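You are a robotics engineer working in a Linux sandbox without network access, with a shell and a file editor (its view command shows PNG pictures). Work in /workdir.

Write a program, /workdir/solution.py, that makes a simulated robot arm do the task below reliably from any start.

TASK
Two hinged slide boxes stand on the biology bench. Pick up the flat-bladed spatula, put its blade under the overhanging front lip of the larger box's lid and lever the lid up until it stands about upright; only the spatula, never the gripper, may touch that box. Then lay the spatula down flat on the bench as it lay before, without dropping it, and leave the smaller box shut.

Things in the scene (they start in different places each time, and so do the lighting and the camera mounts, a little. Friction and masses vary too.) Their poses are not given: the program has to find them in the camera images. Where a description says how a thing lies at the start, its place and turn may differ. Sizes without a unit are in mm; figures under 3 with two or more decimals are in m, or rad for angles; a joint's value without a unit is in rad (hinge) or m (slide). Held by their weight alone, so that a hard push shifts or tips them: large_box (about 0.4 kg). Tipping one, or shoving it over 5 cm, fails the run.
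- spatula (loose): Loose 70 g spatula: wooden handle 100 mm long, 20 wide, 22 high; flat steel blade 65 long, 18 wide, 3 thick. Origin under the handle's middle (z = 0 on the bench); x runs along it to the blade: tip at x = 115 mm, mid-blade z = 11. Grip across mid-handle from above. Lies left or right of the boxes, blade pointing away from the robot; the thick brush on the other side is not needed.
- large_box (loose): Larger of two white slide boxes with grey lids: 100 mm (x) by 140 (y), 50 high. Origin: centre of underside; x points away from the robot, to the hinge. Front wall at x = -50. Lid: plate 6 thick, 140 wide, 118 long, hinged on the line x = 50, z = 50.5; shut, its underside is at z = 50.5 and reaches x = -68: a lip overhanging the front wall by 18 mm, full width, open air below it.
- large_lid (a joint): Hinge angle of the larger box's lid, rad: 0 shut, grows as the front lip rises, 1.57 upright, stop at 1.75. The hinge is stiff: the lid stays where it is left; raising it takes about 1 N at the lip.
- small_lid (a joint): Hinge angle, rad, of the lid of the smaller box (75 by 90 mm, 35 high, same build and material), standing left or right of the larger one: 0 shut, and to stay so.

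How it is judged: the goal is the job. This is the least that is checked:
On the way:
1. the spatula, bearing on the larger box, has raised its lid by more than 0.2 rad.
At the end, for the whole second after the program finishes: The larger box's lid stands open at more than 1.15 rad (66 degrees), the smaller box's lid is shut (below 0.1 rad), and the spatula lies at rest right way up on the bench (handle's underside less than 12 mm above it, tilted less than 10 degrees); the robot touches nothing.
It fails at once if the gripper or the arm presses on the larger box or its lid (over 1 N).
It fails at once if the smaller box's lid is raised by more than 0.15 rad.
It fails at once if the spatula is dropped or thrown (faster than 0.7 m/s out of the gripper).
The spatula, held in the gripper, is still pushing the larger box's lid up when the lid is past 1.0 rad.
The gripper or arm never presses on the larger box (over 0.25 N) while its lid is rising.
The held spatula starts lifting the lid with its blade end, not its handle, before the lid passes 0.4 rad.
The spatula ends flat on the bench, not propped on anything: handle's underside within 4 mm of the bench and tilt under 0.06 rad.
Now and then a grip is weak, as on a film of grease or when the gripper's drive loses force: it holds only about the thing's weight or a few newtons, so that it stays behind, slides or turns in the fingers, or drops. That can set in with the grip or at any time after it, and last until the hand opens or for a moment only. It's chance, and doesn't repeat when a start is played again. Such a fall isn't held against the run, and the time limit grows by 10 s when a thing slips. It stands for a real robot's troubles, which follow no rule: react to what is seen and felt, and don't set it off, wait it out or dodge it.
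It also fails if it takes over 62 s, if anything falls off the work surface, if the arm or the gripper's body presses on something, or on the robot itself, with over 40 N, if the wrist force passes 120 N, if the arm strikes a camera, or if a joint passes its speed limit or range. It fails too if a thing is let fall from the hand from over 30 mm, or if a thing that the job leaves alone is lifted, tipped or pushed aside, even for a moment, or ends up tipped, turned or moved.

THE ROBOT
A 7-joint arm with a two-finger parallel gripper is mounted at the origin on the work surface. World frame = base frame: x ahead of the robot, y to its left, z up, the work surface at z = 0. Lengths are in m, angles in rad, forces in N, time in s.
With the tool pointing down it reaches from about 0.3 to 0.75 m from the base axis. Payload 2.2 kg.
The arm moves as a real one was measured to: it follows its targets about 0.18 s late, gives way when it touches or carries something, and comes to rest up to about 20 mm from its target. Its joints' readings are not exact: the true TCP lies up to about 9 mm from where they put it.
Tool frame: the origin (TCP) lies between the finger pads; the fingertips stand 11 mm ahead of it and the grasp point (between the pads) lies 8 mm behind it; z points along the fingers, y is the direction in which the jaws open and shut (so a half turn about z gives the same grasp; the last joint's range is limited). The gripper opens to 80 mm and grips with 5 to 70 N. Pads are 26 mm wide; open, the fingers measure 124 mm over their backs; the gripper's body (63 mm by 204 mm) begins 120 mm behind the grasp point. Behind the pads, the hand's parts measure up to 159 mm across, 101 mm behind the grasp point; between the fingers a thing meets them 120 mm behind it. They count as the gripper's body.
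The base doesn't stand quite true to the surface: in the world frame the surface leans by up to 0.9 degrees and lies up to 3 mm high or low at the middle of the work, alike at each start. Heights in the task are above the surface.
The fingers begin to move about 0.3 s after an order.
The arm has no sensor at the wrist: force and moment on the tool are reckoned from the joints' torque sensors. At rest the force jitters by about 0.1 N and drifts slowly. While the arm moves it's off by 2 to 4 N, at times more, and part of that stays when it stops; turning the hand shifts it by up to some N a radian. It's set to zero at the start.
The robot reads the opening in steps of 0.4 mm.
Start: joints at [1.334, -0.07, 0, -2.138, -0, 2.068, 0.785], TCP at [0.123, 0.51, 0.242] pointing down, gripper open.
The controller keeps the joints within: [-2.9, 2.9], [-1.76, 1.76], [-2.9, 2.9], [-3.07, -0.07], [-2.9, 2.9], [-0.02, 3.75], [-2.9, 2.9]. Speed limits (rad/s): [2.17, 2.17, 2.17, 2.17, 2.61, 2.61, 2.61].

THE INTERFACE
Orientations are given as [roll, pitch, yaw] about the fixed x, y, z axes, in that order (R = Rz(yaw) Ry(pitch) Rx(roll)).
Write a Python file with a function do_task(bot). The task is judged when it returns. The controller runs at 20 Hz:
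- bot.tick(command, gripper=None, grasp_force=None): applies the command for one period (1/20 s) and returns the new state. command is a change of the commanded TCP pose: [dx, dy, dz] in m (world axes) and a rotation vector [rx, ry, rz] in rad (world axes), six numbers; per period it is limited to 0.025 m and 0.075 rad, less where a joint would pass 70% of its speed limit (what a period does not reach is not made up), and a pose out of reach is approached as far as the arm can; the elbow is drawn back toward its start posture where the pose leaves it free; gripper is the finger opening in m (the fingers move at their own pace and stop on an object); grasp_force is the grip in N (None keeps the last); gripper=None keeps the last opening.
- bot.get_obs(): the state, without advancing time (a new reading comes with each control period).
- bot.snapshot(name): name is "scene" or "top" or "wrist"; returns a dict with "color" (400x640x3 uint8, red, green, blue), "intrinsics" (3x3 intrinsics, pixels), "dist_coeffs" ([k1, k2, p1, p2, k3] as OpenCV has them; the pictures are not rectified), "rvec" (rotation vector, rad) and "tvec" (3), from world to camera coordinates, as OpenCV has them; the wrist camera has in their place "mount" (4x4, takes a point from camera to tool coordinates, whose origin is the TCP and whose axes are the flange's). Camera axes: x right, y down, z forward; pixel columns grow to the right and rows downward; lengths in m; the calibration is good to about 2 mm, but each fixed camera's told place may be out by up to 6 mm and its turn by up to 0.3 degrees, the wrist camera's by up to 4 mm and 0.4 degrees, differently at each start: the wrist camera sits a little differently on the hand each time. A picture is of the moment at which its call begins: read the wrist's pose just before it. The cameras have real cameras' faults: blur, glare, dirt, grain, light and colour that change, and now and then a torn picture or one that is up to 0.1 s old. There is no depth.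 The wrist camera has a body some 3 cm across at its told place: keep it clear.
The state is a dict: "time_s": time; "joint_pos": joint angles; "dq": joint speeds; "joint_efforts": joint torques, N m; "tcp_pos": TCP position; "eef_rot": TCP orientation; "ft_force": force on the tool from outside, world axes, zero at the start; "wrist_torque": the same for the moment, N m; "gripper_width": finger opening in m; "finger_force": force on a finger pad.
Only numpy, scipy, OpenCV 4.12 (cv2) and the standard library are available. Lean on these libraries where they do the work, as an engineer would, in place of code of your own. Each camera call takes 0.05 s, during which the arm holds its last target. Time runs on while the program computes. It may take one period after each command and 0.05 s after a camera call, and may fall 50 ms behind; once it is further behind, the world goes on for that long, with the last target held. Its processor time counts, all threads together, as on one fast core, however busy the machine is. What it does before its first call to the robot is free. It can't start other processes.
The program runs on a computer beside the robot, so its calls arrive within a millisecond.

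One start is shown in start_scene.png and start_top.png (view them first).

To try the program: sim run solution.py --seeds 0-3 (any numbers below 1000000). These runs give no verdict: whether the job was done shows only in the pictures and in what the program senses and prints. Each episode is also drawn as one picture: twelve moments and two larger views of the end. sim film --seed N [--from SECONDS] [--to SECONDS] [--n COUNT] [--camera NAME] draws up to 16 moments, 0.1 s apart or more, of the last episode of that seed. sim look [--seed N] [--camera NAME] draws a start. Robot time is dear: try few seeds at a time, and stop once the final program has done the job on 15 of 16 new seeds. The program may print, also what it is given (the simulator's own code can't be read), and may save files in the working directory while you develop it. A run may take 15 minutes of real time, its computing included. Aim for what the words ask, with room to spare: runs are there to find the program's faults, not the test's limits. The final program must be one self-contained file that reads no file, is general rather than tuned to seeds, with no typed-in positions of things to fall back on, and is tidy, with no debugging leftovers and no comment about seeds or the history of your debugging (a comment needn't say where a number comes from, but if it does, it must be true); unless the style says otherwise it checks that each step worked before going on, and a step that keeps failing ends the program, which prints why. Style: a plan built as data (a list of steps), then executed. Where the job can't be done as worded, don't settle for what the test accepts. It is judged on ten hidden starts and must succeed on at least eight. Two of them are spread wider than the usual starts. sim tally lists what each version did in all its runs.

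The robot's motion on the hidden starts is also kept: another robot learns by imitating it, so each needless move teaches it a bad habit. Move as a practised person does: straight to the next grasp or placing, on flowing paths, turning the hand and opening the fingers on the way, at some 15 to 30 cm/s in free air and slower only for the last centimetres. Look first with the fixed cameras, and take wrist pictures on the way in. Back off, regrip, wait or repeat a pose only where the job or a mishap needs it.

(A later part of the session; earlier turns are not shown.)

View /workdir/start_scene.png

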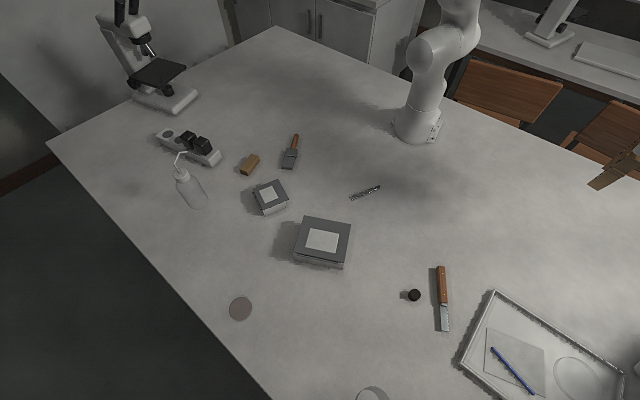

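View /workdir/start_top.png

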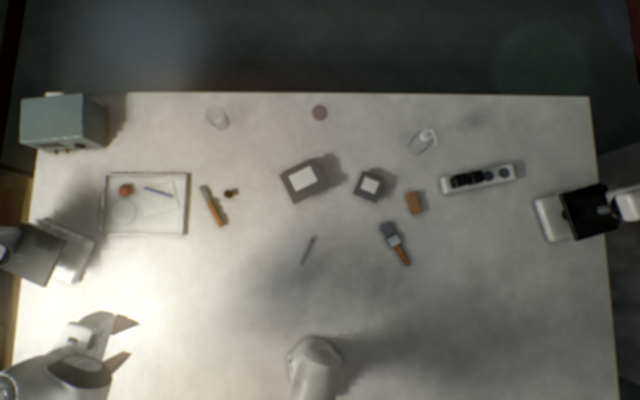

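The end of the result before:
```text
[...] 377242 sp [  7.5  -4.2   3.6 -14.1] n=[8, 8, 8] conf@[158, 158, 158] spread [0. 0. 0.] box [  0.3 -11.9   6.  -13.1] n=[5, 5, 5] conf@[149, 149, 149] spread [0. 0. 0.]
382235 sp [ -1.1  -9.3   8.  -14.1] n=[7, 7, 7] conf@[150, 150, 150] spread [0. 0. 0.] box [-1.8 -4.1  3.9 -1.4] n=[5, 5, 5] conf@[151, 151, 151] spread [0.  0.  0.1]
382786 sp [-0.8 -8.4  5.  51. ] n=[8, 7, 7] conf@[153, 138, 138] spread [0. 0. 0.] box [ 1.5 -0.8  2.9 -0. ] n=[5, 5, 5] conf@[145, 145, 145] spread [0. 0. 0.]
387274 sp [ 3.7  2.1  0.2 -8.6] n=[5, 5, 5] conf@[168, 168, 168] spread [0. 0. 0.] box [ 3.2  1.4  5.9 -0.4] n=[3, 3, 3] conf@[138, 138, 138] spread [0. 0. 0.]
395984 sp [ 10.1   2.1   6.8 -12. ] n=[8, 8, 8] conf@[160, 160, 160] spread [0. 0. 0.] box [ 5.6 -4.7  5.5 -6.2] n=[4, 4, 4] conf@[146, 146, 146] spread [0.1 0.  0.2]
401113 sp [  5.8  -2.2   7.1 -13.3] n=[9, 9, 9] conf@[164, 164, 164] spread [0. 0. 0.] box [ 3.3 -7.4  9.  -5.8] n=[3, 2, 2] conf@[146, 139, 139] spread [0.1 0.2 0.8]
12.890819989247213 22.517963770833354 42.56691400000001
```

```bash
cd /workdir; cat solution.py rec.py > dev.py; sim run dev.py --seeds 101,103 | grep -v drawn
python3 - <<'E'
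import pickle,numpy as np,glob,os,cv2
for k in (370352,349164):
  log,p=pickle.load(open(f'data/r{k}.pkl','rb'))
  print(' '.join('(%.0f,%.0f,%.2f)'%(g[1][0]*1e3,g[1][2]*1e3,o['eef_rot'][1]) for c,g,o in log[::2] if g[1] is not None and abs(g[1][1])<.02 and g[1][2]<.14))
f=max(glob.glob('pics/film_*_103.png'),key=os.path.getmtime);print(f)
E
sim film --seed 103 --from 8.6 --to 12.35 --n 16 --camera wrist; cp $(ls -t pics/part* | head -1) pics/a.png
```

View /workdir/pics/a.png

```text
seed 101: ran (18.65 s, 0.2 s of it while the program computed)
  peaks (forces smoothed over 0.04 s; joint_speed as a share of its limit): {'wrist_N': 2.67, 'joint_speed': 0.37}
  printed:
    the lid followed the blade to 1.48 rad
    done: the lid is open and the spatula lies on the bench
    rec 370352 q4min -2.87 box [ 0.578 -0.056  0.01  -0.288] deepest -55.1 z at lip 40.2
seed 103: ran (20.79 s, 0.09 s of it while the program computed)
  peaks (forces smoothed over 0.04 s; joint_speed as a share of its limit): {'wrist_N': 2.68, 'joint_speed': 0.48}
  printed:
    the lid followed the blade to 1.46 rad
    done: the lid is open and the spatula lies on the bench
    rec 349164 q4min -2.76 box [ 0.616 -0.268  0.005  0.196] deepest -57.0 z at lip 37.6
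2 run
(-82,127,-0.17) (-90,107,-0.07) (-90,90,0.03) (-84,72,0.09) (-80,55,0.13) (-81,42,0.15) (-82,36,0.16) (-81,35,0.16) (-81,36,0.16) (-81,36,0.16) (-79,37,0.16) (-75,39,0.15) (-68,40,0.15) (-62,40,0.15) (-59,40,0.16) (-57,44,0.16) (-56,47,0.17) (-54,54,0.17) (-50,67,0.15) (-43,85,0.12) (-36,101,0.09) (-30,113,0.06) (-24,122,0.04) (-17,130,0.02) (-6,140,0.00)
(-69,122,-0.14) (-72,101,-0.04) (-74,82,0.06) (-76,64,0.12) (-79,49,0.16) (-83,39,0.17) (-85,35,0.18) (-85,34,0.18) (-85,33,0.18) (-84,31,0.19) (-84,31,0.19) (-83,32,0.18) (-82,34,0.18) (-81,38,0.17) (-79,40,0.17) (-76,39,0.17) (-72,37,0.16) (-64,39,0.16) (-59,42,0.16) (-57,46,0.16) (-57,50,0.17) (-57,56,0.17) (-53,67,0.15) (-47,82,0.13) (-41,97,0.10) (-35,109,0.08) (-29,120,0.06) (-19,129,0.04) (-7,138,0.02)
pics/film_66_103.png
picture: /workdir/pics/part_8_103.png
```

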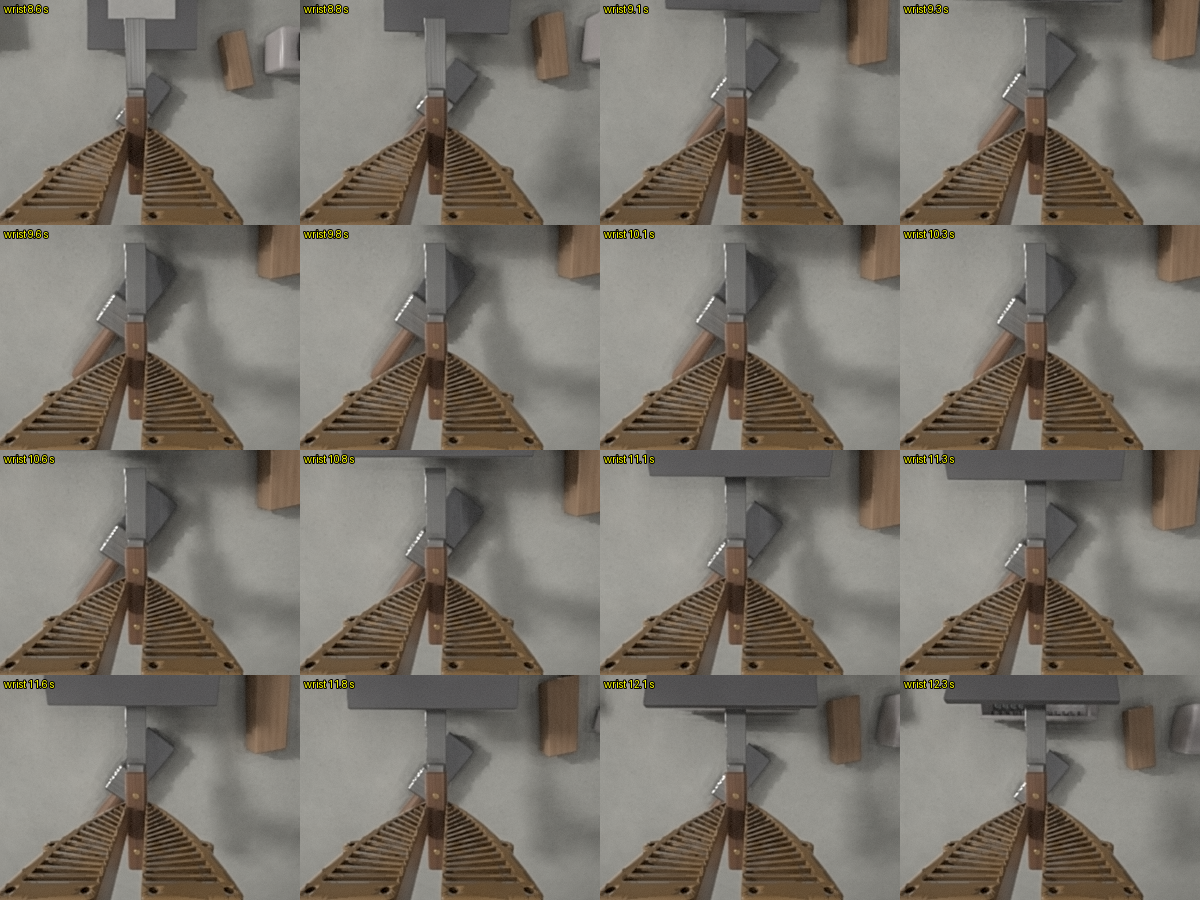

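```bash
cd /workdir && md5sum solution.py && wc -l solution.py && cat ends.py && sim run solution.py --seeds 200-207 2>&1 | tail -80
```

```bash
cd /workdir && cat solution.py | head -420
```

```bash
cd /workdir && cat solution.py | tail -n +421
```

```text
970e2cd7947851ff3ab3de35b7a1c640  solution.py
866 solution.py
import cv2,sys,glob,numpy as np,os
ims=[]
for s in sys.argv[1:]:
    f=max(glob.glob(f'pics/film_*_{s}.png'),key=os.path.getmtime); im=cv2.imread(f)
    a=np.hstack([im[675:1075,150:420],cv2.resize(im[760:1000,740:1060],None,fx=5/3,fy=5/3)]); cv2.putText(a,s,(5,390),0,.8,(0,255,0),2); ims.append(a)
cv2.imwrite('pics/ends.png',np.vstack([np.hstack(ims[i:i+2]) for i in range(0,len(ims),2)]))
seed 200: ran (17.19 s, 0.14 s of it while the program computed)
  peaks (forces smoothed over 0.04 s; joint_speed as a share of its limit): {'wrist_N': 4.13, 'joint_speed': 0.4}
  printed:
    the lid followed the blade to 1.46 rad
    done: the lid is open and the spatula lies on the bench
seed 201: ran (17.17 s, 0.17 s of it while the program computed)
  peaks (forces smoothed over 0.04 s; joint_speed as a share of its limit): {'wrist_N': 2.99, 'joint_speed': 0.34}
  printed:
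    the lid followed the blade to 1.46 rad
    done: the lid is open and the spatula lies on the bench
seed 202: ran (37.99 s, 0.09 s of it while the program computed)
  peaks (forces smoothed over 0.04 s; joint_speed as a share of its limit): {'wrist_N': 2.94, 'joint_speed': 0.43}
  printed:
    13.4 s, lever: the lid followed the blade only to 1.26 rad
    19.6 s, lever: the lid followed the blade only to 1.26 rad
    25.7 s, lever: the lid followed the blade only to 1.26 rad
    the lid followed the blade to 1.32 rad
    done: the lid is open and the spatula lies on the bench
seed 203: ran (16.6 s, 0.15 s of it while the program computed)
  peaks (forces smoothed over 0.04 s; joint_speed as a share of its limit): {'wrist_N': 2.54, 'joint_speed': 0.54}
  printed:
    the lid followed the blade to 1.48 rad
    done: the lid is open and the spatula lies on the bench
seed 204: ran (16.39 s, 0.14 s of it while the program computed)
  peaks (forces smoothed over 0.04 s; joint_speed as a share of its limit): {'wrist_N': 3.82, 'joint_speed': 0.48}
  printed:
    the lid followed the blade to 1.48 rad
    done: the lid is open and the spatula lies on the bench
seed 205: ran (16.12 s, 0.17 s of it while the program computed)
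  peaks (forces smoothed over 0.04 s; joint_speed as a share of its limit): {'wrist_N': 2.6, 'joint_speed': 0.43}
  printed:
    the lid followed the blade to 1.48 rad
    done: the lid is open and the spatula lies on the bench
seed 206: ran (16.37 s, 0.28 s of it while the program computed)
  peaks (forces smoothed over 0.04 s; joint_speed as a share of its limit): {'wrist_N': 2.64, 'joint_speed': 0.43}
  printed:
    the lid followed the blade to 1.48 rad
    done: the lid is open and the spatula lies on the bench
seed 207: ran (19.66 s, 0.21 s of it while the program computed)
  peaks (forces smoothed over 0.04 s; joint_speed as a share of its limit): {'wrist_N': 2.66, 'joint_speed': 0.35}
  printed:
    the lid followed the blade to 1.48 rad
    done: the lid is open and the spatula lies on the bench
seed 200 drawn, picture: /workdir/pics/film_74_200.png
seed 201 drawn, picture: /workdir/pics/film_74_201.png
seed 202 drawn, picture: /workdir/pics/film_74_202.png
seed 203 drawn, picture: /workdir/pics/film_74_203.png
seed 204 drawn, picture: /workdir/pics/film_74_204.png
seed 205 drawn, picture: /workdir/pics/film_74_205.png
seed 206 drawn, picture: /workdir/pics/film_74_206.png
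seed 207 drawn, picture: /workdir/pics/film_74_207.png
8 run
```

```text
"""Lever the larger slide box's lid upright with the spatula, then lay the spatula back.

The fixed cameras find the box and the spatula; the wrist camera refines each on the way in
and watches the spatula in the fingers. The plan is a list of steps (at the end of the file).
A step that fails raises a Mishap, whose kind selects the steps that put it right.

A pose is (x, y, z, yaw) or (x, y, z, yaw, pitch, roll), in m and rad. The "hand" frame is the
tool frame turned over, so that it is level, with z up, when the fingers point down.
"""
from collections import Counter, deque, namedtuple

import cv2
import numpy as np
from scipy.ndimage import gaussian_filter1d, maximum_filter1d, uniform_filter1d
from scipy.optimize import least_squares
from scipy.spatial.transform import Rotation

cv2.setNumThreads(1)

# ---------------------------------------------------------------- the things, in their own frames
HANDLE_HALF_LENGTH, HANDLE_HALF_WIDTH, HANDLE_TOP = 0.050, 0.010, 0.022
WOOD_ENDS = np.array([-0.047, 0.050])       # as seen from above: the rear end is rounded off
BLADE_TIP = np.array([0.115, 0.0, 0.011])
LIP_X, HINGE_X, HINGE_Z = -0.068, 0.050, 0.0505
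LID_HALF_WIDTH, LID_TOP = 0.070, 0.0565
LABEL_HALF_X, LABEL_HALF_Y = 0.030, 0.042


class Mishap(Exception):
    """A step did not work."""


class NotFound(Mishap):
    """The fixed cameras do not show the things."""


class Lost(Mishap):
    """The spatula is not in the fingers, or not where it was thought to lie."""


class Slipped(Mishap):
    """The spatula is in the fingers, but not as it should be."""


class Feeble(Mishap):
    """The fingers have no force, and the spatula is still on the bench between them."""


class Missed(Mishap):
    """The spatula is held well, but the blade did not do its work."""


# ---------------------------------------------------------------- frames
TURN_OVER = np.diag([1.0, -1.0, -1.0, 1.0])


def frame(pose):
    T = np.eye(4)
    T[:3, :3] = Rotation.from_euler("ZYX"[:len(pose) - 3], pose[3:]).as_matrix()
    T[:3, 3] = pose[:3]
    return T


def pose_of(T):
    return np.r_[T[:3, 3], Rotation.from_matrix(T[:3, :3]).as_euler("ZYX")]


def apply(T, points):
    return np.asarray(points) @ T[:3, :3].T + T[:3, 3]


def hand_frame(obs):
    return frame(np.r_[obs["tcp_pos"], obs["eef_rot"][::-1]]) @ TURN_OVER


def grid_points(x, y, z):
    return np.stack(np.broadcast_arrays(x, y, z), -1)


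# ---------------------------------------------------------------- pictures
class View:
    """A picture and the camera that took it; `hand` is the hand's frame for a wrist picture."""

    def __init__(self, shot, hand=None):
        self.K, self.dist, self.hand = shot["intrinsics"], shot["dist_coeffs"], hand
        if hand is None:
            self.from_world = np.eye(4)
            self.from_world[:3, :3] = cv2.Rodrigues(shot["rvec"])[0]
            self.from_world[:3, 3] = shot["tvec"]
        else:
            self.from_world = np.linalg.inv(hand @ TURN_OVER @ shot["mount"])
        self.eye = np.linalg.inv(self.from_world)[:3, 3]
        self.color = shot["color"].astype(np.float32)
        self.bench = np.median(self.color[::8, ::8].reshape(-1, 3), axis=0) + 1.0

    def sample(self, points):
        """The colour at world points, in units of the bench's colour; NaN outside the picture."""
        cam = apply(self.from_world, points.reshape(-1, points.shape[-2], 3))
        xy = cam[..., :2] / np.maximum(cam[..., 2:], 1e-3)
        r2 = np.minimum((xy * xy).sum(-1, keepdims=True), 4.0)
        uv = xy * (1 + r2 * (self.dist[0] + r2 * self.dist[1])) * np.diag(self.K)[:2] + self.K[:2, 2]
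        rgb = cv2.remap(self.color, uv.astype(np.float32), None, cv2.INTER_LINEAR, borderValue=(np.nan,) * 3)
        return rgb.reshape(points.shape) / self.bench


def brightness(rgb):
    return np.sqrt(rgb.mean(-1))


def woodiness(rgb):
    """How much redder than the bench a colour is."""
    return (rgb[..., 0] - rgb[..., 2]) / np.sqrt(rgb[..., 0] + rgb[..., 2] + 0.2)


# ---------------------------------------------------------------- coarse search of the bench
CELL = 0.005
BENCH_X, BENCH_Y = np.meshgrid(np.arange(0.15, 0.83, CELL), np.arange(-0.60, 0.60, CELL), indexing="ij")


class Pattern:
    """A thing's look from above, as stacked rectangles (x0, x1, half width, value), at many yaws."""

    def __init__(self, feature, height, rectangles, yaws):
        self.feature, self.height, self.yaws = feature, height, yaws
        x0, x1, half_width, _ = rectangles[0]
        self.size = 2 * int(np.hypot(max(-x0, x1), half_width) / CELL) + 3
        axis = (np.arange(4 * self.size) - 2 * self.size + 0.5) * CELL / 4
        X, Y = np.meshgrid(axis, axis, indexing="ij")
        self.templates = []
        for yaw in yaws:
            x, y = np.cos(yaw) * X + np.sin(yaw) * Y, np.cos(yaw) * Y - np.sin(yaw) * X
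            look = np.full(X.shape, np.nan, np.float32)
            for x0, x1, half_width, value in rectangles:
                look[(x > x0) & (x < x1) & (np.abs(y) < half_width)] = value
            look = np.nan_to_num(look - np.nanmean(look))
            self.templates.append(cv2.resize(look, (self.size,) * 2, interpolation=cv2.INTER_AREA))

    def search(self, views, count, allowed=True):
        """The best `count` poses of the pattern, on the allowed cells of the bench."""
        points, window = grid_points(BENCH_X, BENCH_Y, self.height), (self.size - 2,) * 2
        score = 0.0
        for view in views:
            seen = self.feature(np.nan_to_num(view.sample(points), nan=1.0)).astype(np.float32)
            variance = cv2.blur(seen * seen, window) - cv2.blur(seen, window) ** 2
            score = score + np.array([cv2.filter2D(seen, -1, t) for t in self.templates]) / np.sqrt(variance + 1e-3)
        score = np.where(allowed, score, -np.inf)
        poses = []
        for _ in range(count):
            k, i, j = np.unravel_index(score.argmax(), score.shape)
            poses.append(np.array([BENCH_X[i, j], BENCH_Y[i, j], 0.0, self.yaws[k]]))
            score[:, max(i - 8, 0):i + 9, max(j - 8, 0):j + 9] = -np.inf
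        return poses


LID_PATTERN = Pattern(brightness, LID_TOP,
                      [(LIP_X - 0.008, HINGE_X + 0.008, LID_HALF_WIDTH + 0.008, 0.7),
                       (LIP_X, HINGE_X, LID_HALF_WIDTH, 0.0),
                       (-LABEL_HALF_X, LABEL_HALF_X, LABEL_HALF_Y, 1.0)],
                      np.radians(np.arange(-64, 65, 8)))
HANDLE_PATTERN = Pattern(woodiness, 0.016,
                         [(-0.065, 0.065, 0.024, 0.0), (-HANDLE_HALF_LENGTH, HANDLE_HALF_LENGTH, 0.011, 1.0)],
                         np.radians(np.arange(-90, 90, 10)))


# ---------------------------------------------------------------- edge fitting
class Outline:
    """A thing's level edges along x and y, cut into pieces. A line is (start, end, way the feature rises, pieces)."""

    STEP = 0.0005

    def __init__(self, feature, height, lines):
        self.feature, self.height = feature, height
        pieces = []
        for i, (start, end, rise, count) in enumerate(lines):
            half = np.subtract(end, start) / count / 2
            pieces += [(start + (2 * k + 1) * half, half, rise, i) for k in range(count)]
        self.middle, self.half, self.normal, self.line = map(np.array, zip(*pieces))
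        lever = self.middle[:, 0] * self.normal[:, 1] - self.middle[:, 1] * self.normal[:, 0]
        # How far each piece moves with a turn, and with a growth in apparent size.
        self.response = np.array([lever, (self.middle * self.normal).sum(1)])

    def world(self, pose, flat):
        return apply(frame(pose), grid_points(flat[..., 0], flat[..., 1], self.height))

    def slopes(self, view, pose, offsets):
        """The feature's slope across each piece, at the given offsets from it."""
        along = np.linspace(-0.8, 0.8, 5)[:, None, None] * self.half[:, None, None]
        flat = self.middle[:, None, None] + along + offsets[:, None] * self.normal[:, None, None]
        profile = self.feature(view.sample(self.world(pose, flat))).mean(1)
        sigma = 1.2 * np.linalg.norm(view.eye - pose[:3]) / view.K[0, 0] / self.STEP
        return np.nan_to_num(gaussian_filter1d(profile, sigma, order=1, mode="nearest", truncate=3)) * sigma

    def fit(self, view, guess, reach, turns, growths, height_spread):
        """Fit the pose near a guess. Also gives, per line, the share of its pieces that agree."""
        span = int((reach + 0.012) / self.STEP)
        offsets = np.arange(-span, span + 1) * self.STEP
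        slope = self.slopes(view, guess, offsets)
        rows = np.arange(len(slope))

        # The pieces vote on a turn and a size, and on shifts along x and y; each then takes its nearest peak.
        trials = np.stack(np.meshgrid(turns, growths), -1).reshape(-1, 2)
        shifts = np.arange(-reach, reach + 1e-6, 0.001)
        moves = (trials @ self.response)[:, None] + shifts[:, None] * self.normal.sum(1)
        columns = np.clip(np.rint(moves / self.STEP).astype(int) + span, 6, 2 * span - 6)
        votes = maximum_filter1d(np.sqrt(np.maximum(slope, 0)), 3)[rows, columns] @ np.abs(self.normal)
        best = votes.max(1).sum(1).argmax()
        (turn, growth), shift = trials[best], votes[best].argmax(0)
        near = columns[best, np.abs(self.normal) @ shift, rows][:, None] + np.arange(-5, 6)
        peak = near[rows, slope[rows[:, None], near].argmax(1)]
        before, top, after = (slope[rows, peak + d] for d in (-1, 0, 1))
        found = ((top > max(0.12 * np.percentile(top, 85), 0.004)) & (top >= np.maximum(before, after))
                 & (np.minimum(before, after) > 0))
        if found.sum() < 5:
            return guess, np.zeros(self.line[-1] + 1)
        offset = offsets[peak] + self.STEP * 0.5 * (after - before) / np.maximum(2 * top - before - after, 1e-9)
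        rays = self.world(guess, self.middle + offset[:, None] * self.normal) - view.eye

        def misses(pose):
            hits = view.eye + rays * ((pose[2] + self.height - view.eye[2]) / rays[:, 2:])
            local = (hits - pose[:3]) @ frame(pose)[:3, :2]
            return ((local - self.middle) * self.normal).sum(1) / self.STEP

        start = np.r_[apply(frame(guess), [*shifts[shift], 0.0]), guess[3] + turn]
        start[:3] += (view.eye - start[:3] - [0.0, 0.0, self.height]) * growth / (1 + growth)
        spread = np.array([0.02, 0.02, height_spread, 0.2])
        pose = least_squares(lambda p: np.r_[misses(p)[found], (p - start) / spread], start,
                             loss="soft_l1", x_scale=spread, max_nfev=8).x
        agrees = found & (np.abs(misses(pose)) < 4)
        return pose, np.bincount(self.line, agrees) / np.bincount(self.line)

    def fit_from_afar(self, view, guess):
        """For a fixed camera, which tells nothing of the height."""
        return self.fit(view, guess, 0.016, np.linspace(-0.12, 0.12, 9), [0.0], 1e-4)

    def fit_close_up(self, view, guess, reach):
        """For the wrist camera. Nothing agrees with a pose that is out of reach of the guess, or off the bench."""
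        pose, _ = self.fit(view, guess, reach, np.linspace(-0.1, 0.1, 9), [0.0], 1e-4)
        pose, _ = self.fit(view, pose, reach, np.linspace(-0.04, 0.04, 5), np.linspace(-0.06, 0.06, 7), 0.01)
        pose, agreement = self.fit(view, pose, 0.002, [0.0], [0.0], 0.01)
        return pose, agreement * (np.linalg.norm(pose[:2] - guess[:2]) < 1.2 * reach and -0.01 < pose[2] < 0.025)


def rectangle(x0, x1, w, inward, along, across, margin):
    """The near, left, right and far lines of a rectangle; inward is 1 if the feature is higher inside."""
    return [((x0, margin - w), (x0, w - margin), (inward, 0), across),
            ((x0 + margin, w), (x1 - margin, w), (0, -inward), along),
            ((x0 + margin, -w), (x1 - margin, -w), (0, inward), along),
            ((x1, margin - w), (x1, w - margin), (-inward, 0), across)]


HANDLE_OUTLINE = Outline(woodiness, HANDLE_TOP - 0.002, rectangle(*WOOD_ENDS, HANDLE_HALF_WIDTH, 1, 6, 3, 0.004))
LID_OUTLINE = Outline(brightness, LID_TOP,
                      rectangle(-LABEL_HALF_X, LABEL_HALF_X, LABEL_HALF_Y, 1, 8, 8, 0.003)
                      + rectangle(LIP_X, HINGE_X, LID_HALF_WIDTH, -1, 12, 10, 0.003)[:3])


# ---------------------------------------------------------------- what the pictures tell
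def wood_extent(view, pose, axis):
    """How far the wood's colour runs along a pose's x (axis 0) or y (axis 1)."""
    run = np.linspace(-1, 1, 151) * (0.075, 0.03)[axis]
    points = np.full((3, len(run), 3), 0.018)
    points[..., axis], points[..., 1 - axis] = run, [[-0.003], [0.0], [0.003]]
    profile = np.nan_to_num(woodiness(view.sample(apply(frame(pose), points)))).mean(0)
    return (run[1] - run[0]) * np.sum(profile > 0.5 * np.median(profile[60:91]))


def locate_box(views):
    """The larger box's pose, or None."""
    guess, = LID_PATTERN.search(views, 1)
    poses, agreements = zip(*(LID_OUTLINE.fit_from_afar(view, guess) for view in views))
    return np.mean(poses, axis=0) if np.mean(agreements) > 0.35 else None


def locate_spatula(views, heading, allowed=True):
    """The pose of the wooden thing of the handle's size, its blade roughly along `heading`; or None."""
    best, least_misfit = None, 0.015
    for guess in HANDLE_PATTERN.search(views, 5, allowed):
        poses = [HANDLE_OUTLINE.fit_from_afar(view, guess)[0] for view in views]
        length, width = (np.array([wood_extent(v, p, axis) for v, p in zip(views, poses)]) for axis in (0, 1))
        misfit = np.abs(length - 2 * HANDLE_HALF_LENGTH).mean() + 2 * max(width.min() - 0.027, 0.0)
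        if misfit < least_misfit:
            best, least_misfit = np.mean(poses, axis=0), misfit
            best[3] += np.pi * np.round((heading - best[3]) / np.pi)
    return best


def edge_near(run, strength, place, reach):
    """Where an edge is strongest within reach of a place; NaN if there is no clear edge there."""
    window = np.flatnonzero(np.abs(run - place) < reach)
    k = window[strength[window].argmax()]
    if strength[k] < 0.012 or k in (window[0], window[-1]):
        return np.nan
    weight = np.maximum(strength - 0.6 * strength[k], 0) * (np.abs(run - run[k]) < 0.002)
    return weight @ run / weight.sum()


def slope_of(profile):
    return np.nan_to_num(gaussian_filter1d(profile, 2.0, axis=0, order=1)) * 2.0


def held_handle_middle(view, in_hand):
    """The y at which the held handle's middle appears, just ahead of the fingers."""
    y = np.arange(-0.025, 0.025, 0.0005)
    points = grid_points(np.linspace(0.036, 0.044, 8)[:, None], y, HANDLE_OUTLINE.height)
    slope = slope_of(woodiness(view.sample(apply(view.hand @ in_hand, points))).mean(0))
    return np.mean([edge_near(y, -side * slope, side * HANDLE_HALF_WIDTH, 0.009) for side in (-1, 1)])


def held_handle_ends(view, in_hand, expected, reach):
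    """The x at which the held handle's rear and front ends appear (NaN: not within reach of the expected)."""
    x = np.arange(-0.075, 0.075, 0.0005)
    points = grid_points(x, np.linspace(-0.001, 0.005, 8)[:, None], HANDLE_OUTLINE.height)
    rgb = view.sample(apply(view.hand @ in_hand, points)).mean(0)
    wood_change = slope_of(woodiness(rgb))
    # The rear end may be in deep shade or over other wood, so any change of colour may mark it.
    any_change = 0.5 * np.linalg.norm(slope_of(np.sqrt(rgb)), axis=1)
    rears = [edge_near(x, change, expected[0], reach) for change in (wood_change, any_change)]
    rear = min(rears, key=lambda place: np.nan_to_num(abs(place - expected[0]), nan=np.inf))
    return np.array([rear, edge_near(x, -wood_change, expected[1], reach)])


LID_ANGLES = np.arange(0.0, 1.76, 0.02)


def lip_evidence(view, box):
    """For each of LID_ANGLES, how clearly the dark lip's two corners show where that angle puts them."""
    c, s = np.cos(LID_ANGLES)[:, None], np.sin(LID_ANGLES)[:, None]
    length, lift, y = HINGE_X - LIP_X, 0.004, np.linspace(-0.083, 0.083, 167)
    points = grid_points(HINGE_X - length * c + lift * s, y, HINGE_Z + length * s + lift * c)
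    shade = np.log(view.sample(apply(frame(box), points)).mean(-1) + 0.05)
    evidence = []
    for middle in np.linspace(-0.004, 0.004, 5):
        beyond = [side * (y - middle) - LID_HALF_WIDTH for side in (-1, 1)]
        steps = [shade[:, np.abs(b - 0.005) < 0.003].mean(1) - shade[:, np.abs(b + 0.005) < 0.003].mean(1)
                 for b in beyond]
        evidence.append(np.nan_to_num(np.mean(steps, axis=0) + np.min(steps, axis=0)))
    return maximum_filter1d(np.max(evidence, axis=0), 5)


def lid_angle(stroke):
    """How far the lid followed the blade, from the (blade's angle, lip evidence) pairs of a stroke."""
    support = sum(np.interp(np.minimum(LID_ANGLES, blade), LID_ANGLES, evidence) for blade, evidence in stroke)
    return LID_ANGLES[np.argmax(support)]


class Sightings:
    """Poses of a still thing from the moving wrist camera, any of whose pictures may be a little old."""

    AGES = np.linspace(0.0, 0.1, 5)

    def __init__(self, keep):
        self.options = deque(maxlen=keep)
        self.confirmed = False      # whether at least two of them agree

    def add(self, pose, view, arm):
        """Add a sighting just made; returns the pose on which most sightings agree."""
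        seen = np.linalg.inv(view.hand) @ frame(pose)
        self.options.appendleft([pose_of(arm.hand_ago(age) @ seen)[:4] for age in self.AGES])
        options = np.array(self.options)
        # Each sighting in turn is taken to be fresh, and the others are given the ages that fit it best.
        gaps = (((options - options[:, None, None, 0]) / [0.002, 0.002, 0.0025, 0.03]) ** 2).sum(-1)
        cost = np.minimum(gaps + 2.0 * (self.AGES > 0), 9.0)
        best = cost.min(2).sum(1).argmin()
        chosen = np.arange(len(options)), cost[best].argmin(1)
        agreeing = options[chosen][cost[best][chosen] < 9.0]
        self.confirmed = len(agreeing) > 1
        return np.median(agreeing, axis=0)


# ---------------------------------------------------------------- the arm
PERIOD = 0.05
FAST, LADEN, STEADY, SLOW = 0.27, 0.21, 0.16, 0.05      # m/s
TURN_RATE = 0.8                                         # rad/s
NEAREST_REACH = 0.37
PRESSING, BLOCKED = 8.0, 25.0                           # N

# A hand pose, the speed on the way to it, and the length over which the corner at it is rounded.
Via = namedtuple("Via", "pose speed blend", defaults=(0.0,))


def make_path(start, vias):
    """One pose per period along the vias, with rounded corners and gentle changes of speed."""
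    corners = [start] + [via.pose for via in vias]
    poses, speeds = [start], []
    for i, via in enumerate(vias, 1):
        if not via.blend:
            poses.append(via.pose)
            speeds.append(via.speed)
            continue
        legs = [corners[j] - via.pose for j in (i - 1, i + 1)]
        back, on = (leg * min(via.blend / (np.linalg.norm(leg[:3]) + 1e-9), 0.5) for leg in legs)
        for s in np.linspace(0, 1, 9):
            poses.append(via.pose + (1 - s) ** 2 * back + s ** 2 * on)
            speeds.append(via.speed + s * (vias[i].speed - via.speed))
    steps = np.diff(poses, axis=0)
    durations = np.maximum(np.linalg.norm(steps[:, :3], axis=1) / speeds,
                           np.linalg.norm(steps[:, 3:], axis=1) / TURN_RATE)
    times = np.r_[0.0, np.cumsum(durations + 1e-6)]
    ticks = np.arange(-2 * PERIOD, times[-1] + 4 * PERIOD, PERIOD)
    path = np.column_stack([np.interp(ticks, times, column) for column in np.transpose(poses)])
    for size in (5, 3):
        path = uniform_filter1d(path, size, axis=0, mode="nearest")
    return path


def round_the_base(start, goal, speed):
    """A via that keeps the way from start to goal clear of the robot's base, if one is needed."""
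    line = goal - start
    share = -start[:2] @ line[:2] / max(line[:2] @ line[:2], 1e-9)
    nearest = start + share * line
    radius = np.linalg.norm(nearest[:2])
    if not 0.2 < share < 0.8 or radius > NEAREST_REACH - 0.02:
        return []
    nearest[:2] *= (NEAREST_REACH + 0.3 * (NEAREST_REACH - radius)) / radius
    return [Via(nearest, speed, 0.2)]


class Arm:
    """Leads the hand along paths, and makes up for the arm's sag and friction."""
```

```text
    MOST_SAG = np.repeat([0.03, 0.08], 3)
    MOST_SHIFT = np.repeat([0.003, 0.02], 3)

    def __init__(self, bot):
        self.bot = bot
        self.obs = bot.get_obs()
        self.target = self.command = pose_of(hand_frame(self.obs))
        self.sent = deque([self.command] * 7, maxlen=7)
        self.trail = deque(maxlen=5)        # recent readings
        self.sag = np.zeros(6)
        self.opening = self.grip_force = None

    def lag_behind(self, pose):
        lag = pose - pose_of(hand_frame(self.obs))
        lag[3] = (lag[3] + np.pi) % (2 * np.pi) - np.pi
        return lag

    def tick(self, target=None, adapt=True):
        """Command the target, plus the sag, for one period."""
        if target is not None:
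            self.target = target
        change = self.target + self.sag - self.command
        change[:3] *= min(1.0, 0.024 / (np.linalg.norm(change[:3]) + 1e-9))
        change[3:] *= min(1.0, 0.06 / (np.linalg.norm(change[3:]) + 1e-9))
        before, self.command = self.command, self.command + change
        turn = Rotation.from_euler("ZYX", self.command[3:]) * Rotation.from_euler("ZYX", before[3:]).inv()
        self.obs = self.bot.tick(np.r_[change[:3], turn.as_rotvec()], gripper=self.opening,
                                 grasp_force=self.grip_force)
        self.sent.append(self.command)
        self.trail.append(self.obs)
        if adapt and self.obs["ft_force"][2] < PRESSING:
            # What remains of the lag behind the commands of about 0.2 s ago is sag.
            lag = self.lag_behind(np.mean(list(self.sent)[:5], axis=0))
            self.sag = np.clip(self.sag + 0.2 * (lag - self.sag), -self.MOST_SAG, self.MOST_SAG)

    def look(self, camera):
        """Take a picture; the arm holds its command for that period."""
        self.obs = self.bot.get_obs()
        view = View(self.bot.snapshot(camera), hand_frame(self.obs) if camera == "wrist" else None)
        self.sent.append(self.command)
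        self.trail.append(self.obs)
        return view

    def hand_ago(self, age):
        """The hand's frame a short time before the last reading."""
        times = [obs["time_s"] for obs in self.trail]
        poses = np.unwrap([pose_of(hand_frame(obs)) for obs in self.trail], axis=0)
        return frame([np.interp(times[-1] - age, times, column) for column in poses.T])

    def follow(self, vias, feel=None, watch=None, shift=None):
        """Follow the vias. feel() is called each period and watch() every other;
        shift() says how far the goal has moved since the vias were made."""
        path = make_path(self.target, vias)
        began, place, moved, count = self.obs["time_s"], -1.0, np.zeros(6), 0
        while place < len(path) - 1:
            # The time that a picture takes is made up over the next few periods.
            due = (self.obs["time_s"] - began) / PERIOD
            place = min(place + np.clip(due - place, 1.0, 1.5), len(path) - 1)
            if shift:
                moved = moved + np.clip(0.35 * (shift() - moved), -self.MOST_SHIFT, self.MOST_SHIFT)
            self.tick(np.array([np.interp(place, range(len(path)), column) for column in path.T]) + moved)
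            if feel:
                feel()
            count += 1
            if watch and count % 2 == 0:
                watch()

    def settle(self, target, tolerance, timeout):
        """Hold the target until the hand is within the tolerance of it; returns the distance left."""
        for _ in range(int(timeout / PERIOD)):
            self.tick(target)
            if np.abs(self.lag_behind(target)[:3]).max() < tolerance:
                break
        return np.linalg.norm(self.lag_behind(target)[:3])


# ---------------------------------------------------------------- the job
GRIP_AT = np.array([0.010, 0.0, 0.017])     # the TCP in the spatula's frame
OPENING, GRIP_FORCE = 0.042, 40.0
WIDEST_GRIP = 0.019                         # any wider, and the fingers span the handle's height
CARRY_HEIGHT = 0.095                        # of the spatula above the bench
BLADE_Z = 0.035                             # of the blade's tip on its way under the lip
BLADE_DIP = 0.16                            # keeps the handle above whatever lies in front of the box
CLEAR_X, UNDER_X = LIP_X - 0.015, LIP_X + 0.010
MOST_TILT = 0.25                            # of the blade, upward, while it is carried to the box
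LID_GOAL, LID_ENOUGH = 1.52, 1.3            # the blade's last angle; the least lid angle accepted
# Points round the open fingers, and round the hand's body, as seen from above.
FINGER_PRINT = grid_points(np.array([[-0.015], [0.015]]), np.linspace(-0.04, 0.04, 5), 0.0).reshape(-1, 3)
BODY_PRINT = grid_points(np.array([[-0.032], [0.032]]), np.linspace(-0.102, 0.102, 15), 0.0).reshape(-1, 3)


def raised(pose, up, back=0.0):
    """A pose moved up, and back along its heading."""
    return pose + np.r_[-back * np.cos(pose[3]), -back * np.sin(pose[3]), up, 0.0, 0.0, 0.0]


class Job:
    """What is known of the things, and the steps of the job."""

    def __init__(self, bot):
        self.arm = Arm(bot)
        self.box = self.surveyed_box = None     # the larger box's pose; the same by the fixed cameras alone
        self.spatula = None                     # where the spatula lies, or would land if it fell
        self.home = None                        # the spatula's frame as it first lay
        self.in_hand = None                     # the spatula's frame in the hand's, while it is held
        self.ends = None                        # where the handle's ends appeared when it was gripped
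        self.doubts = self.feeble = 0           # pictures and periods in a row with a poor hold
        self.lid_touched = self.lid_open = self.on_its_side = False
        self.vantage = 0.0                      # extra height and reach for a second look at the box

    # ---- poses
    def grip_pose(self):
        return np.r_[apply(frame(self.spatula), GRIP_AT), self.spatula[3], 0.0, 0.0]

    def blade_pose(self, x, z, y=0.0, dip=0.0):
        """The hand pose that points the blade at the hinge, dipped by an angle, its tip at (x, y, z) of the box."""
        spatula = frame(self.box) @ frame([x, y, z, 0.0, dip, 0.0]) @ frame([*-BLADE_TIP, 0.0])
        return pose_of(spatula @ np.linalg.inv(self.in_hand))

    def entry_pose(self):
        return self.blade_pose(CLEAR_X, BLADE_Z + 0.003, dip=BLADE_DIP)

    def in_box(self, hand_pose, points):
        """Points of the hand's frame, in the box's frame."""
        return apply(np.linalg.inv(frame(self.box)) @ frame(hand_pose), points)

    def tip_in_box(self, hand_pose):
        return self.in_box(hand_pose, apply(self.in_hand, BLADE_TIP))

    def home_pose(self):
        """The hand pose that lays the spatula where it lay, drawn back if the open lid is in the hand's way."""
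        pose = pose_of(self.home @ np.linalg.inv(self.in_hand))
        body = self.in_box(pose, BODY_PRINT)
        overlap = body[np.abs(body[:, 1]) < LID_HALF_WIDTH + 0.015, 0] - (HINGE_X - 0.025)
        pose[:3] -= frame(self.box)[:3, 0] * overlap.max(initial=0.0)
        return pose

    def lift_off(self, height):
        """The vias that take the spatula from wherever it is, clear of the lid, to a height above the bench."""
        here, level = self.arm.target, self.home[2, 3] + GRIP_AT[2]
        x, y, _ = self.tip_in_box(here)
        vias = []
        if abs(y) < LID_HALF_WIDTH + 0.01 and CLEAR_X < x < HINGE_X + 0.03:
            here = here - np.r_[frame(self.box)[:3, 0] * (x - CLEAR_X), 0.0, 0.0, 0.0]
            vias.append(Via(raised(here, 0.004), STEADY, 0.01))
        elif here[2] < level + 0.015:
            vias.append(Via(raised(here, 0.02, 0.005), 0.1))
        return vias + [Via(raised(here, max(level + height - here[2], 0.0), 0.015), LADEN, 0.04)]

    def round_the_lid(self, aside, height):
        """A via that keeps the blade clear of a raised lid, between the box's front and a pose beside the box."""
        x, y, _ = self.tip_in_box(aside)
        if not self.lid_touched or x < CLEAR_X:
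            return []
        return [Via(self.blade_pose(CLEAR_X - 0.02, height, np.clip(0.7 * y, -0.12, 0.12)), LADEN, 0.04)]

    # ---- checks on the way
    def feel_way(self):
        if np.linalg.norm(self.arm.obs["ft_force"]) > BLOCKED:
            raise (Lost if self.in_hand is None else Slipped)("the hand ran into something")

    def feel_held(self):
        if self.arm.obs["gripper_width"] < 0.010:
            self.in_hand = None
            raise Lost("the spatula is out of the fingers")
        self.spatula = pose_of(hand_frame(self.arm.obs) @ self.in_hand)[:4]
        self.spatula[2] = self.home[2, 3]

    def feel_firm(self):
        self.feel_held()
        self.feel_way()
        self.feeble = self.feeble + 1 if self.arm.obs["finger_force"] < 0.3 * GRIP_FORCE else 0
        if self.feeble > 2:
            on_bench = self.arm.obs["tcp_pos"][2] < self.grip_pose()[2] + 0.008
            raise (Feeble if on_bench else Slipped)("the fingers have lost their force")

    def watch_hold(self):
        """Take a wrist picture, and check that the handle's ends are still where they were."""
        view = self.arm.look("wrist")
        moved = np.abs(held_handle_ends(view, self.in_hand, self.ends, 0.0065) - self.ends)
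        steady = (moved < 0.0045) | np.isnan(self.ends)
        self.doubts = 0 if steady.all() else self.doubts + 1
        if self.doubts >= 3:
            raise Slipped("the spatula has moved in the fingers")
        return view

    def sight_spatula(self, view):
        """The spatula's pose in a wrist picture, or None. A finger may hide one side of the handle."""
        pose, (rear, left, right, front) = HANDLE_OUTLINE.fit_close_up(view, self.spatula, 0.026)
        return pose if min(rear, front) > 0.6 and (max(left, right) > 0.8 or left + right > 1.1) else None

    def sight_box(self, view):
        """The box's pose in a wrist picture that shows the label's front and both its sides, or None."""
        pose, (front, left, right, *_) = LID_OUTLINE.fit_close_up(view, self.surveyed_box, 0.02)
        return pose if front > 0.45 and min(left, right) > 0.1 else None

    # ---- steps
    def survey(self):
        """Find the box and the spatula with the fixed cameras."""
        views = [self.arm.look("scene"), self.arm.look("top")]
        self.box, self.spatula = locate_box(views), locate_spatula(views, heading=0.0)
        if self.box is None or self.spatula is None:
            raise NotFound("the %s is not to be seen" % ("larger box" if self.box is None else "spatula"))
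        self.surveyed_box = self.box

    def search(self):
        """Rise above where the spatula should be, and look for it around there."""
        arm = self.arm
        arm.opening = OPENING
        vantage = raised(self.grip_pose(), 0.14, 0.03)
        clear = raised(arm.target, max(0.06 - arm.target[2], 0.0))
        arm.follow([Via(clear, STEADY, 0.02), Via(vantage, STEADY)])
        arm.settle(vantage, 0.005, 0.4)
        nearby = np.hypot(BENCH_X - self.spatula[0], BENCH_Y - self.spatula[1]) < 0.2
        for camera, allowed in (("wrist", nearby), ("scene", nearby), ("top", nearby), ("scene", True)):
            pose = locate_spatula([arm.look(camera)], self.spatula[3], allowed)
            if pose is not None:
                self.spatula = pose
                return
        raise Lost("the spatula is not to be seen")

    def reach(self):
        """Bring the open fingers round the handle, guided by the wrist camera."""
        arm, planned, sightings = self.arm, self.grip_pose(), Sightings(5)

        def watch():
            offset = arm.obs["tcp_pos"] - self.grip_pose()[:3]
            if np.linalg.norm(offset[:2]) < 0.07 and offset[2] > 0.015:
                view = arm.look("wrist")
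                pose = self.sight_spatula(view)
                if pose is not None:
                    self.spatula = sightings.add(pose, view, arm)
            if offset[2] < 0.06 and not sightings.confirmed:
                raise Lost("the wrist camera does not show the handle")

        fingers = self.in_box(planned, FINGER_PRINT)
        if np.any((np.abs(fingers[:, 1]) < LID_HALF_WIDTH) & (fingers[:, 0] > LIP_X) & (fingers[:, 0] < HINGE_X)):
            raise Mishap("the handle cannot be gripped without touching the box")
        arm.opening, arm.grip_force = OPENING, GRIP_FORCE
        above = raised(planned, np.clip(arm.target[2] - planned[2] - 0.02, 0.07, 0.15))
        arm.follow(round_the_base(arm.target, above, FAST)
                   + [Via(above, FAST, 0.07), Via(raised(planned, 0.025), STEADY), Via(planned, SLOW)],
                   self.feel_way, watch, lambda: self.grip_pose() - planned)
        if arm.settle(self.grip_pose(), 0.003, 0.6) > 0.008:
            raise Lost("the fingers did not get round the handle")

    def grip(self):
        """Close the fingers, and measure how the spatula sits in them."""
        arm = self.arm
        arm.opening = 0.0
        for _ in range(int(1.2 / PERIOD)):
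            arm.tick()
            if arm.obs["finger_force"] > 0.8 * GRIP_FORCE:
                break
        if not 0.012 < arm.obs["gripper_width"] < 0.028:
            raise Lost("the fingers did not close on the handle")

        view = arm.look("wrist")
        lying = pose_of(np.linalg.inv(view.hand) @ frame(self.spatula))
        lying[[1, 3, 5]] = 0.0      # the jaws centre and square it
        lying[1] = np.nan_to_num(held_handle_middle(view, frame(lying)))
        rear, front = held_handle_ends(view, frame(lying), WOOD_ENDS, 0.008) - WOOD_ENDS
        lying[0] += np.nan_to_num(front)
        self.in_hand = frame(lying)
        self.ends = held_handle_ends(view, self.in_hand, WOOD_ENDS, 0.008)
        self.doubts = self.feeble = 0
        if self.home is None:
            self.home = view.hand @ self.in_hand
        if arm.obs["finger_force"] < 0.3 * GRIP_FORCE:
            raise Feeble("the fingers close without force")
        self.on_its_side = arm.obs["finger_force"] > 0.8 * GRIP_FORCE and arm.obs["gripper_width"] > WIDEST_GRIP
        fell = np.linalg.norm(self.spatula[:2] - self.home[:2, 3]) > 0.02
        if fell and not abs(front - rear) < 0.005:
            raise Slipped("the spatula was not lying flat")

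    def carry(self):
        """Bring the blade in front of the lip, guided by the wrist camera."""
        arm, planned, sightings = self.arm, self.entry_pose(), Sightings(6)
        heights = []        # of the hand above its goal, picture by picture

        def watch():
            view = self.watch_hold()
            offset = arm.obs["tcp_pos"] - planned[:3]
            if self.lid_touched or np.linalg.norm(offset[:2]) > 0.12:
                return
            pose = self.sight_box(view)
            if pose is not None:
                self.box = sightings.add(pose, view, arm)
            heights.append(offset[2])
            came_down = max(heights) > 0.06 and heights[-1] < 0.025
            if came_down and not sightings.confirmed:
                self.vantage += 0.025
                raise Missed("the wrist camera does not show the lid")

        # On the way in the blade is tipped up, as far as the arm's reach allows, so that the camera sees the label.
        tilt = np.clip(3.5 * (np.linalg.norm(planned[:2]) - 0.325), 0.0, MOST_TILT)
        tipped = np.array([0.0, 0.0, 0.0, 0.0, -tilt, 0.0])
        ahead = 0.14 * (MOST_TILT - tilt) + self.vantage
        vias = self.lift_off(CARRY_HEIGHT)
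        vias[-1] = vias[-1]._replace(pose=vias[-1].pose + 0.8 * tipped)
        vias += self.round_the_lid(vias[-1].pose, 0.11)
        over = self.blade_pose(LIP_X + 0.013 + ahead, 0.145 + self.vantage) + tipped
        vias += round_the_base(vias[-1].pose, over, LADEN)
        vias += [Via(over, LADEN, 0.03),
                 Via(self.blade_pose(LIP_X + 0.7 * ahead, 0.105) + tipped, 0.11, 0.015),
                 Via(self.blade_pose(CLEAR_X, 0.072, dip=0.8 * BLADE_DIP), 0.12, 0.01),
                 Via(planned, SLOW)]
        arm.follow(vias, self.feel_firm, watch, lambda: self.entry_pose() - planned)
        if arm.settle(self.entry_pose(), 0.004, 0.8) > 0.008:
            raise Missed("the blade did not get down in front of the lip")

    def lever(self):
        """Slide the blade under the lip and lead its tip round the hinge, watching the lid follow."""
        arm, stroke = self.arm, []

        def watch():
            view = self.watch_hold()
            x, _, z = self.tip_in_box(pose_of(view.hand))
            blade = np.arctan2(z - HINGE_Z, HINGE_X - x)
            if blade > 0.9:
                stroke.append((blade, lip_evidence(view, self.box)))

        vias = [Via(self.blade_pose(UNDER_X, z, dip=BLADE_DIP), SLOW) for z in (BLADE_Z, HINGE_Z + 0.012)]
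        for angle in np.linspace(0.25, LID_GOAL, 12):
            radius = np.interp(angle, [0.25, 0.6, LID_GOAL], [0.106, 0.102, 0.099])
            x, z = HINGE_X - radius * np.cos(angle), HINGE_Z + radius * np.sin(angle)
            vias.append(Via(self.blade_pose(x, z, dip=np.interp(angle, [0.15, 0.9], [BLADE_DIP, 0.0])), 0.08))
        self.lid_touched = True
        arm.follow(vias, self.feel_firm, watch)
        arm.settle(arm.target, 0.004, 0.4)
        watch()
        angle = lid_angle(stroke)
        if angle < LID_ENOUGH:
            raise Missed("the lid followed the blade only to %.2f rad" % angle)
        self.lid_open = True
        print("the lid followed the blade to %.2f rad" % angle)

    def lay_down(self):
        """Take the spatula back to its place, and rest it on the bench."""
        arm, home = self.arm, self.home_pose()

        def watch():
            if arm.obs["tcp_pos"][2] > home[2] + 0.04:
                self.watch_hold()

        x, y, z = self.tip_in_box(arm.target)
        if abs(y) < LID_HALF_WIDTH and z > 0.12:
            side = np.clip(0.7 * self.tip_in_box(home)[1], -0.12, 0.12)
            vias = [Via(self.blade_pose(min(x, -0.025), 0.135, side), LADEN, 0.04)]
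        else:
            vias = self.lift_off(CARRY_HEIGHT)
        above = raised(home, CARRY_HEIGHT, 0.015)
        vias += round_the_base(vias[-1].pose, above, LADEN)
        vias += [Via(above, LADEN, 0.05), Via(raised(home, 0.02, 0.003), STEADY), Via(home, SLOW)]
        arm.follow(vias, self.feel_held, watch)
        arm.settle(home, 0.002, 0.4)
        self.feel_held()

    def ease_down(self):
        """Rest a slipped spatula in its place, on an arc about its tip, so that a hanging blade swings level."""
        arm, home = self.arm, self.home_pose()
        radius = BLADE_TIP[0] - GRIP_AT[0]
        arc = [raised(home, radius * np.sin(a), radius * (np.cos(a) - 1)) for a in np.linspace(1.3, 0.0, 9)]
        if np.linalg.norm(arm.target[:2] - home[:2]) < 0.06:
            vias, arc = [], [pose for pose in arc[:-1] if pose[2] < arm.obs["tcp_pos"][2]] + [home]
        else:
            vias, above = self.lift_off(radius + 0.025), raised(arc[0], 0.03)
            if abs(self.tip_in_box(arm.target)[1]) < LID_HALF_WIDTH:
                vias += self.round_the_lid(above, 0.14)
            vias += round_the_base(vias[-1].pose, above, LADEN) + [Via(above, LADEN, 0.03)]
        arm.follow(vias + [Via(pose, 0.1) for pose in arc[:-1]] + [Via(home, SLOW)], self.feel_held)
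        arm.settle(home, 0.002, 0.4)
        self.feel_held()

    def sink_back(self):
        """Bring the fingers back down round the spatula, which they have hardly lifted."""
        rest = self.arm.target.copy()
        rest[2] = self.grip_pose()[2]
        self.arm.follow([Via(rest, SLOW)], self.feel_held)
        self.arm.settle(rest, 0.003, 0.4)
        self.feel_held()

    def let_go(self):
        """Open the fingers."""
        arm = self.arm
        arm.opening, self.in_hand = OPENING, None
        for _ in range(int(1.2 / PERIOD)):
            arm.tick(adapt=False)
            if arm.obs["gripper_width"] > 0.028:
                return
        raise Mishap("the fingers do not open")

    def rise(self):
        """Take the hand away, and check that the spatula stays behind, flat on the bench."""
        arm = self.arm
        clear = raised(arm.target, 0.075)
        arm.follow([Via(clear, STEADY)])
        arm.settle(clear, 0.005, 0.3)
        if self.lid_open and self.on_its_side:
            raise Mishap("the spatula fell on its side, and the hand cannot turn it back")
        for _ in range(3):
            pose = self.sight_spatula(arm.look("wrist"))
            if pose is not None and abs(pose[2] - self.home[2, 3]) < 0.008:
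                self.spatula = pose
                return
        raise Lost("the spatula does not lie flat where it was put")


# ---------------------------------------------------------------- the plan
PICK_UP = [Job.reach, Job.grip]
OPEN_LID = [Job.carry, Job.lever]
RELEASE = [Job.let_go, Job.rise]
PUT_BACK = [Job.lay_down] + RELEASE
EASE_BACK = [Job.ease_down] + RELEASE
PLAN = [Job.survey] + PICK_UP + OPEN_LID + PUT_BACK

# The plan that follows each kind of mishap: (while the lid is yet to be opened, once it is open).
NEW_PLANS = {
    NotFound: (PLAN, None),
    Lost: ([Job.search] + PICK_UP + OPEN_LID + PUT_BACK, [Job.search] + PICK_UP + PUT_BACK),
    Slipped: (EASE_BACK + PICK_UP + OPEN_LID + PUT_BACK, EASE_BACK),
    Feeble: ([Job.sink_back, Job.let_go, Job.grip] + OPEN_LID + PUT_BACK, [Job.let_go, Job.grip] + PUT_BACK),
    Missed: (OPEN_LID + PUT_BACK, None),
}
MOST_FAILURES = 5       # of any one step
LAST_RETRY = 55.0       # s


def do_task(bot):
    job, plan, failures, given_up = Job(bot), list(PLAN), Counter(), False
    while plan:
        step = plan.pop(0)
        try:
            step(job)
        except Mishap as mishap:
            now = job.arm.obs["time_s"]
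            print("%.1f s, %s: %s" % (now, step.__name__, mishap))
            if given_up:
                break
            failures[step] += 1
            plan = list(NEW_PLANS.get(type(mishap), (None, None))[job.lid_open] or [])
            if not plan or failures[step] >= MOST_FAILURES or now > LAST_RETRY:
                print("giving up: %s" % mishap)
                given_up, plan = True, [] if job.in_hand is None else list(EASE_BACK)
    if not given_up:
        print("done: the lid is open and the spatula lies on the bench")
```

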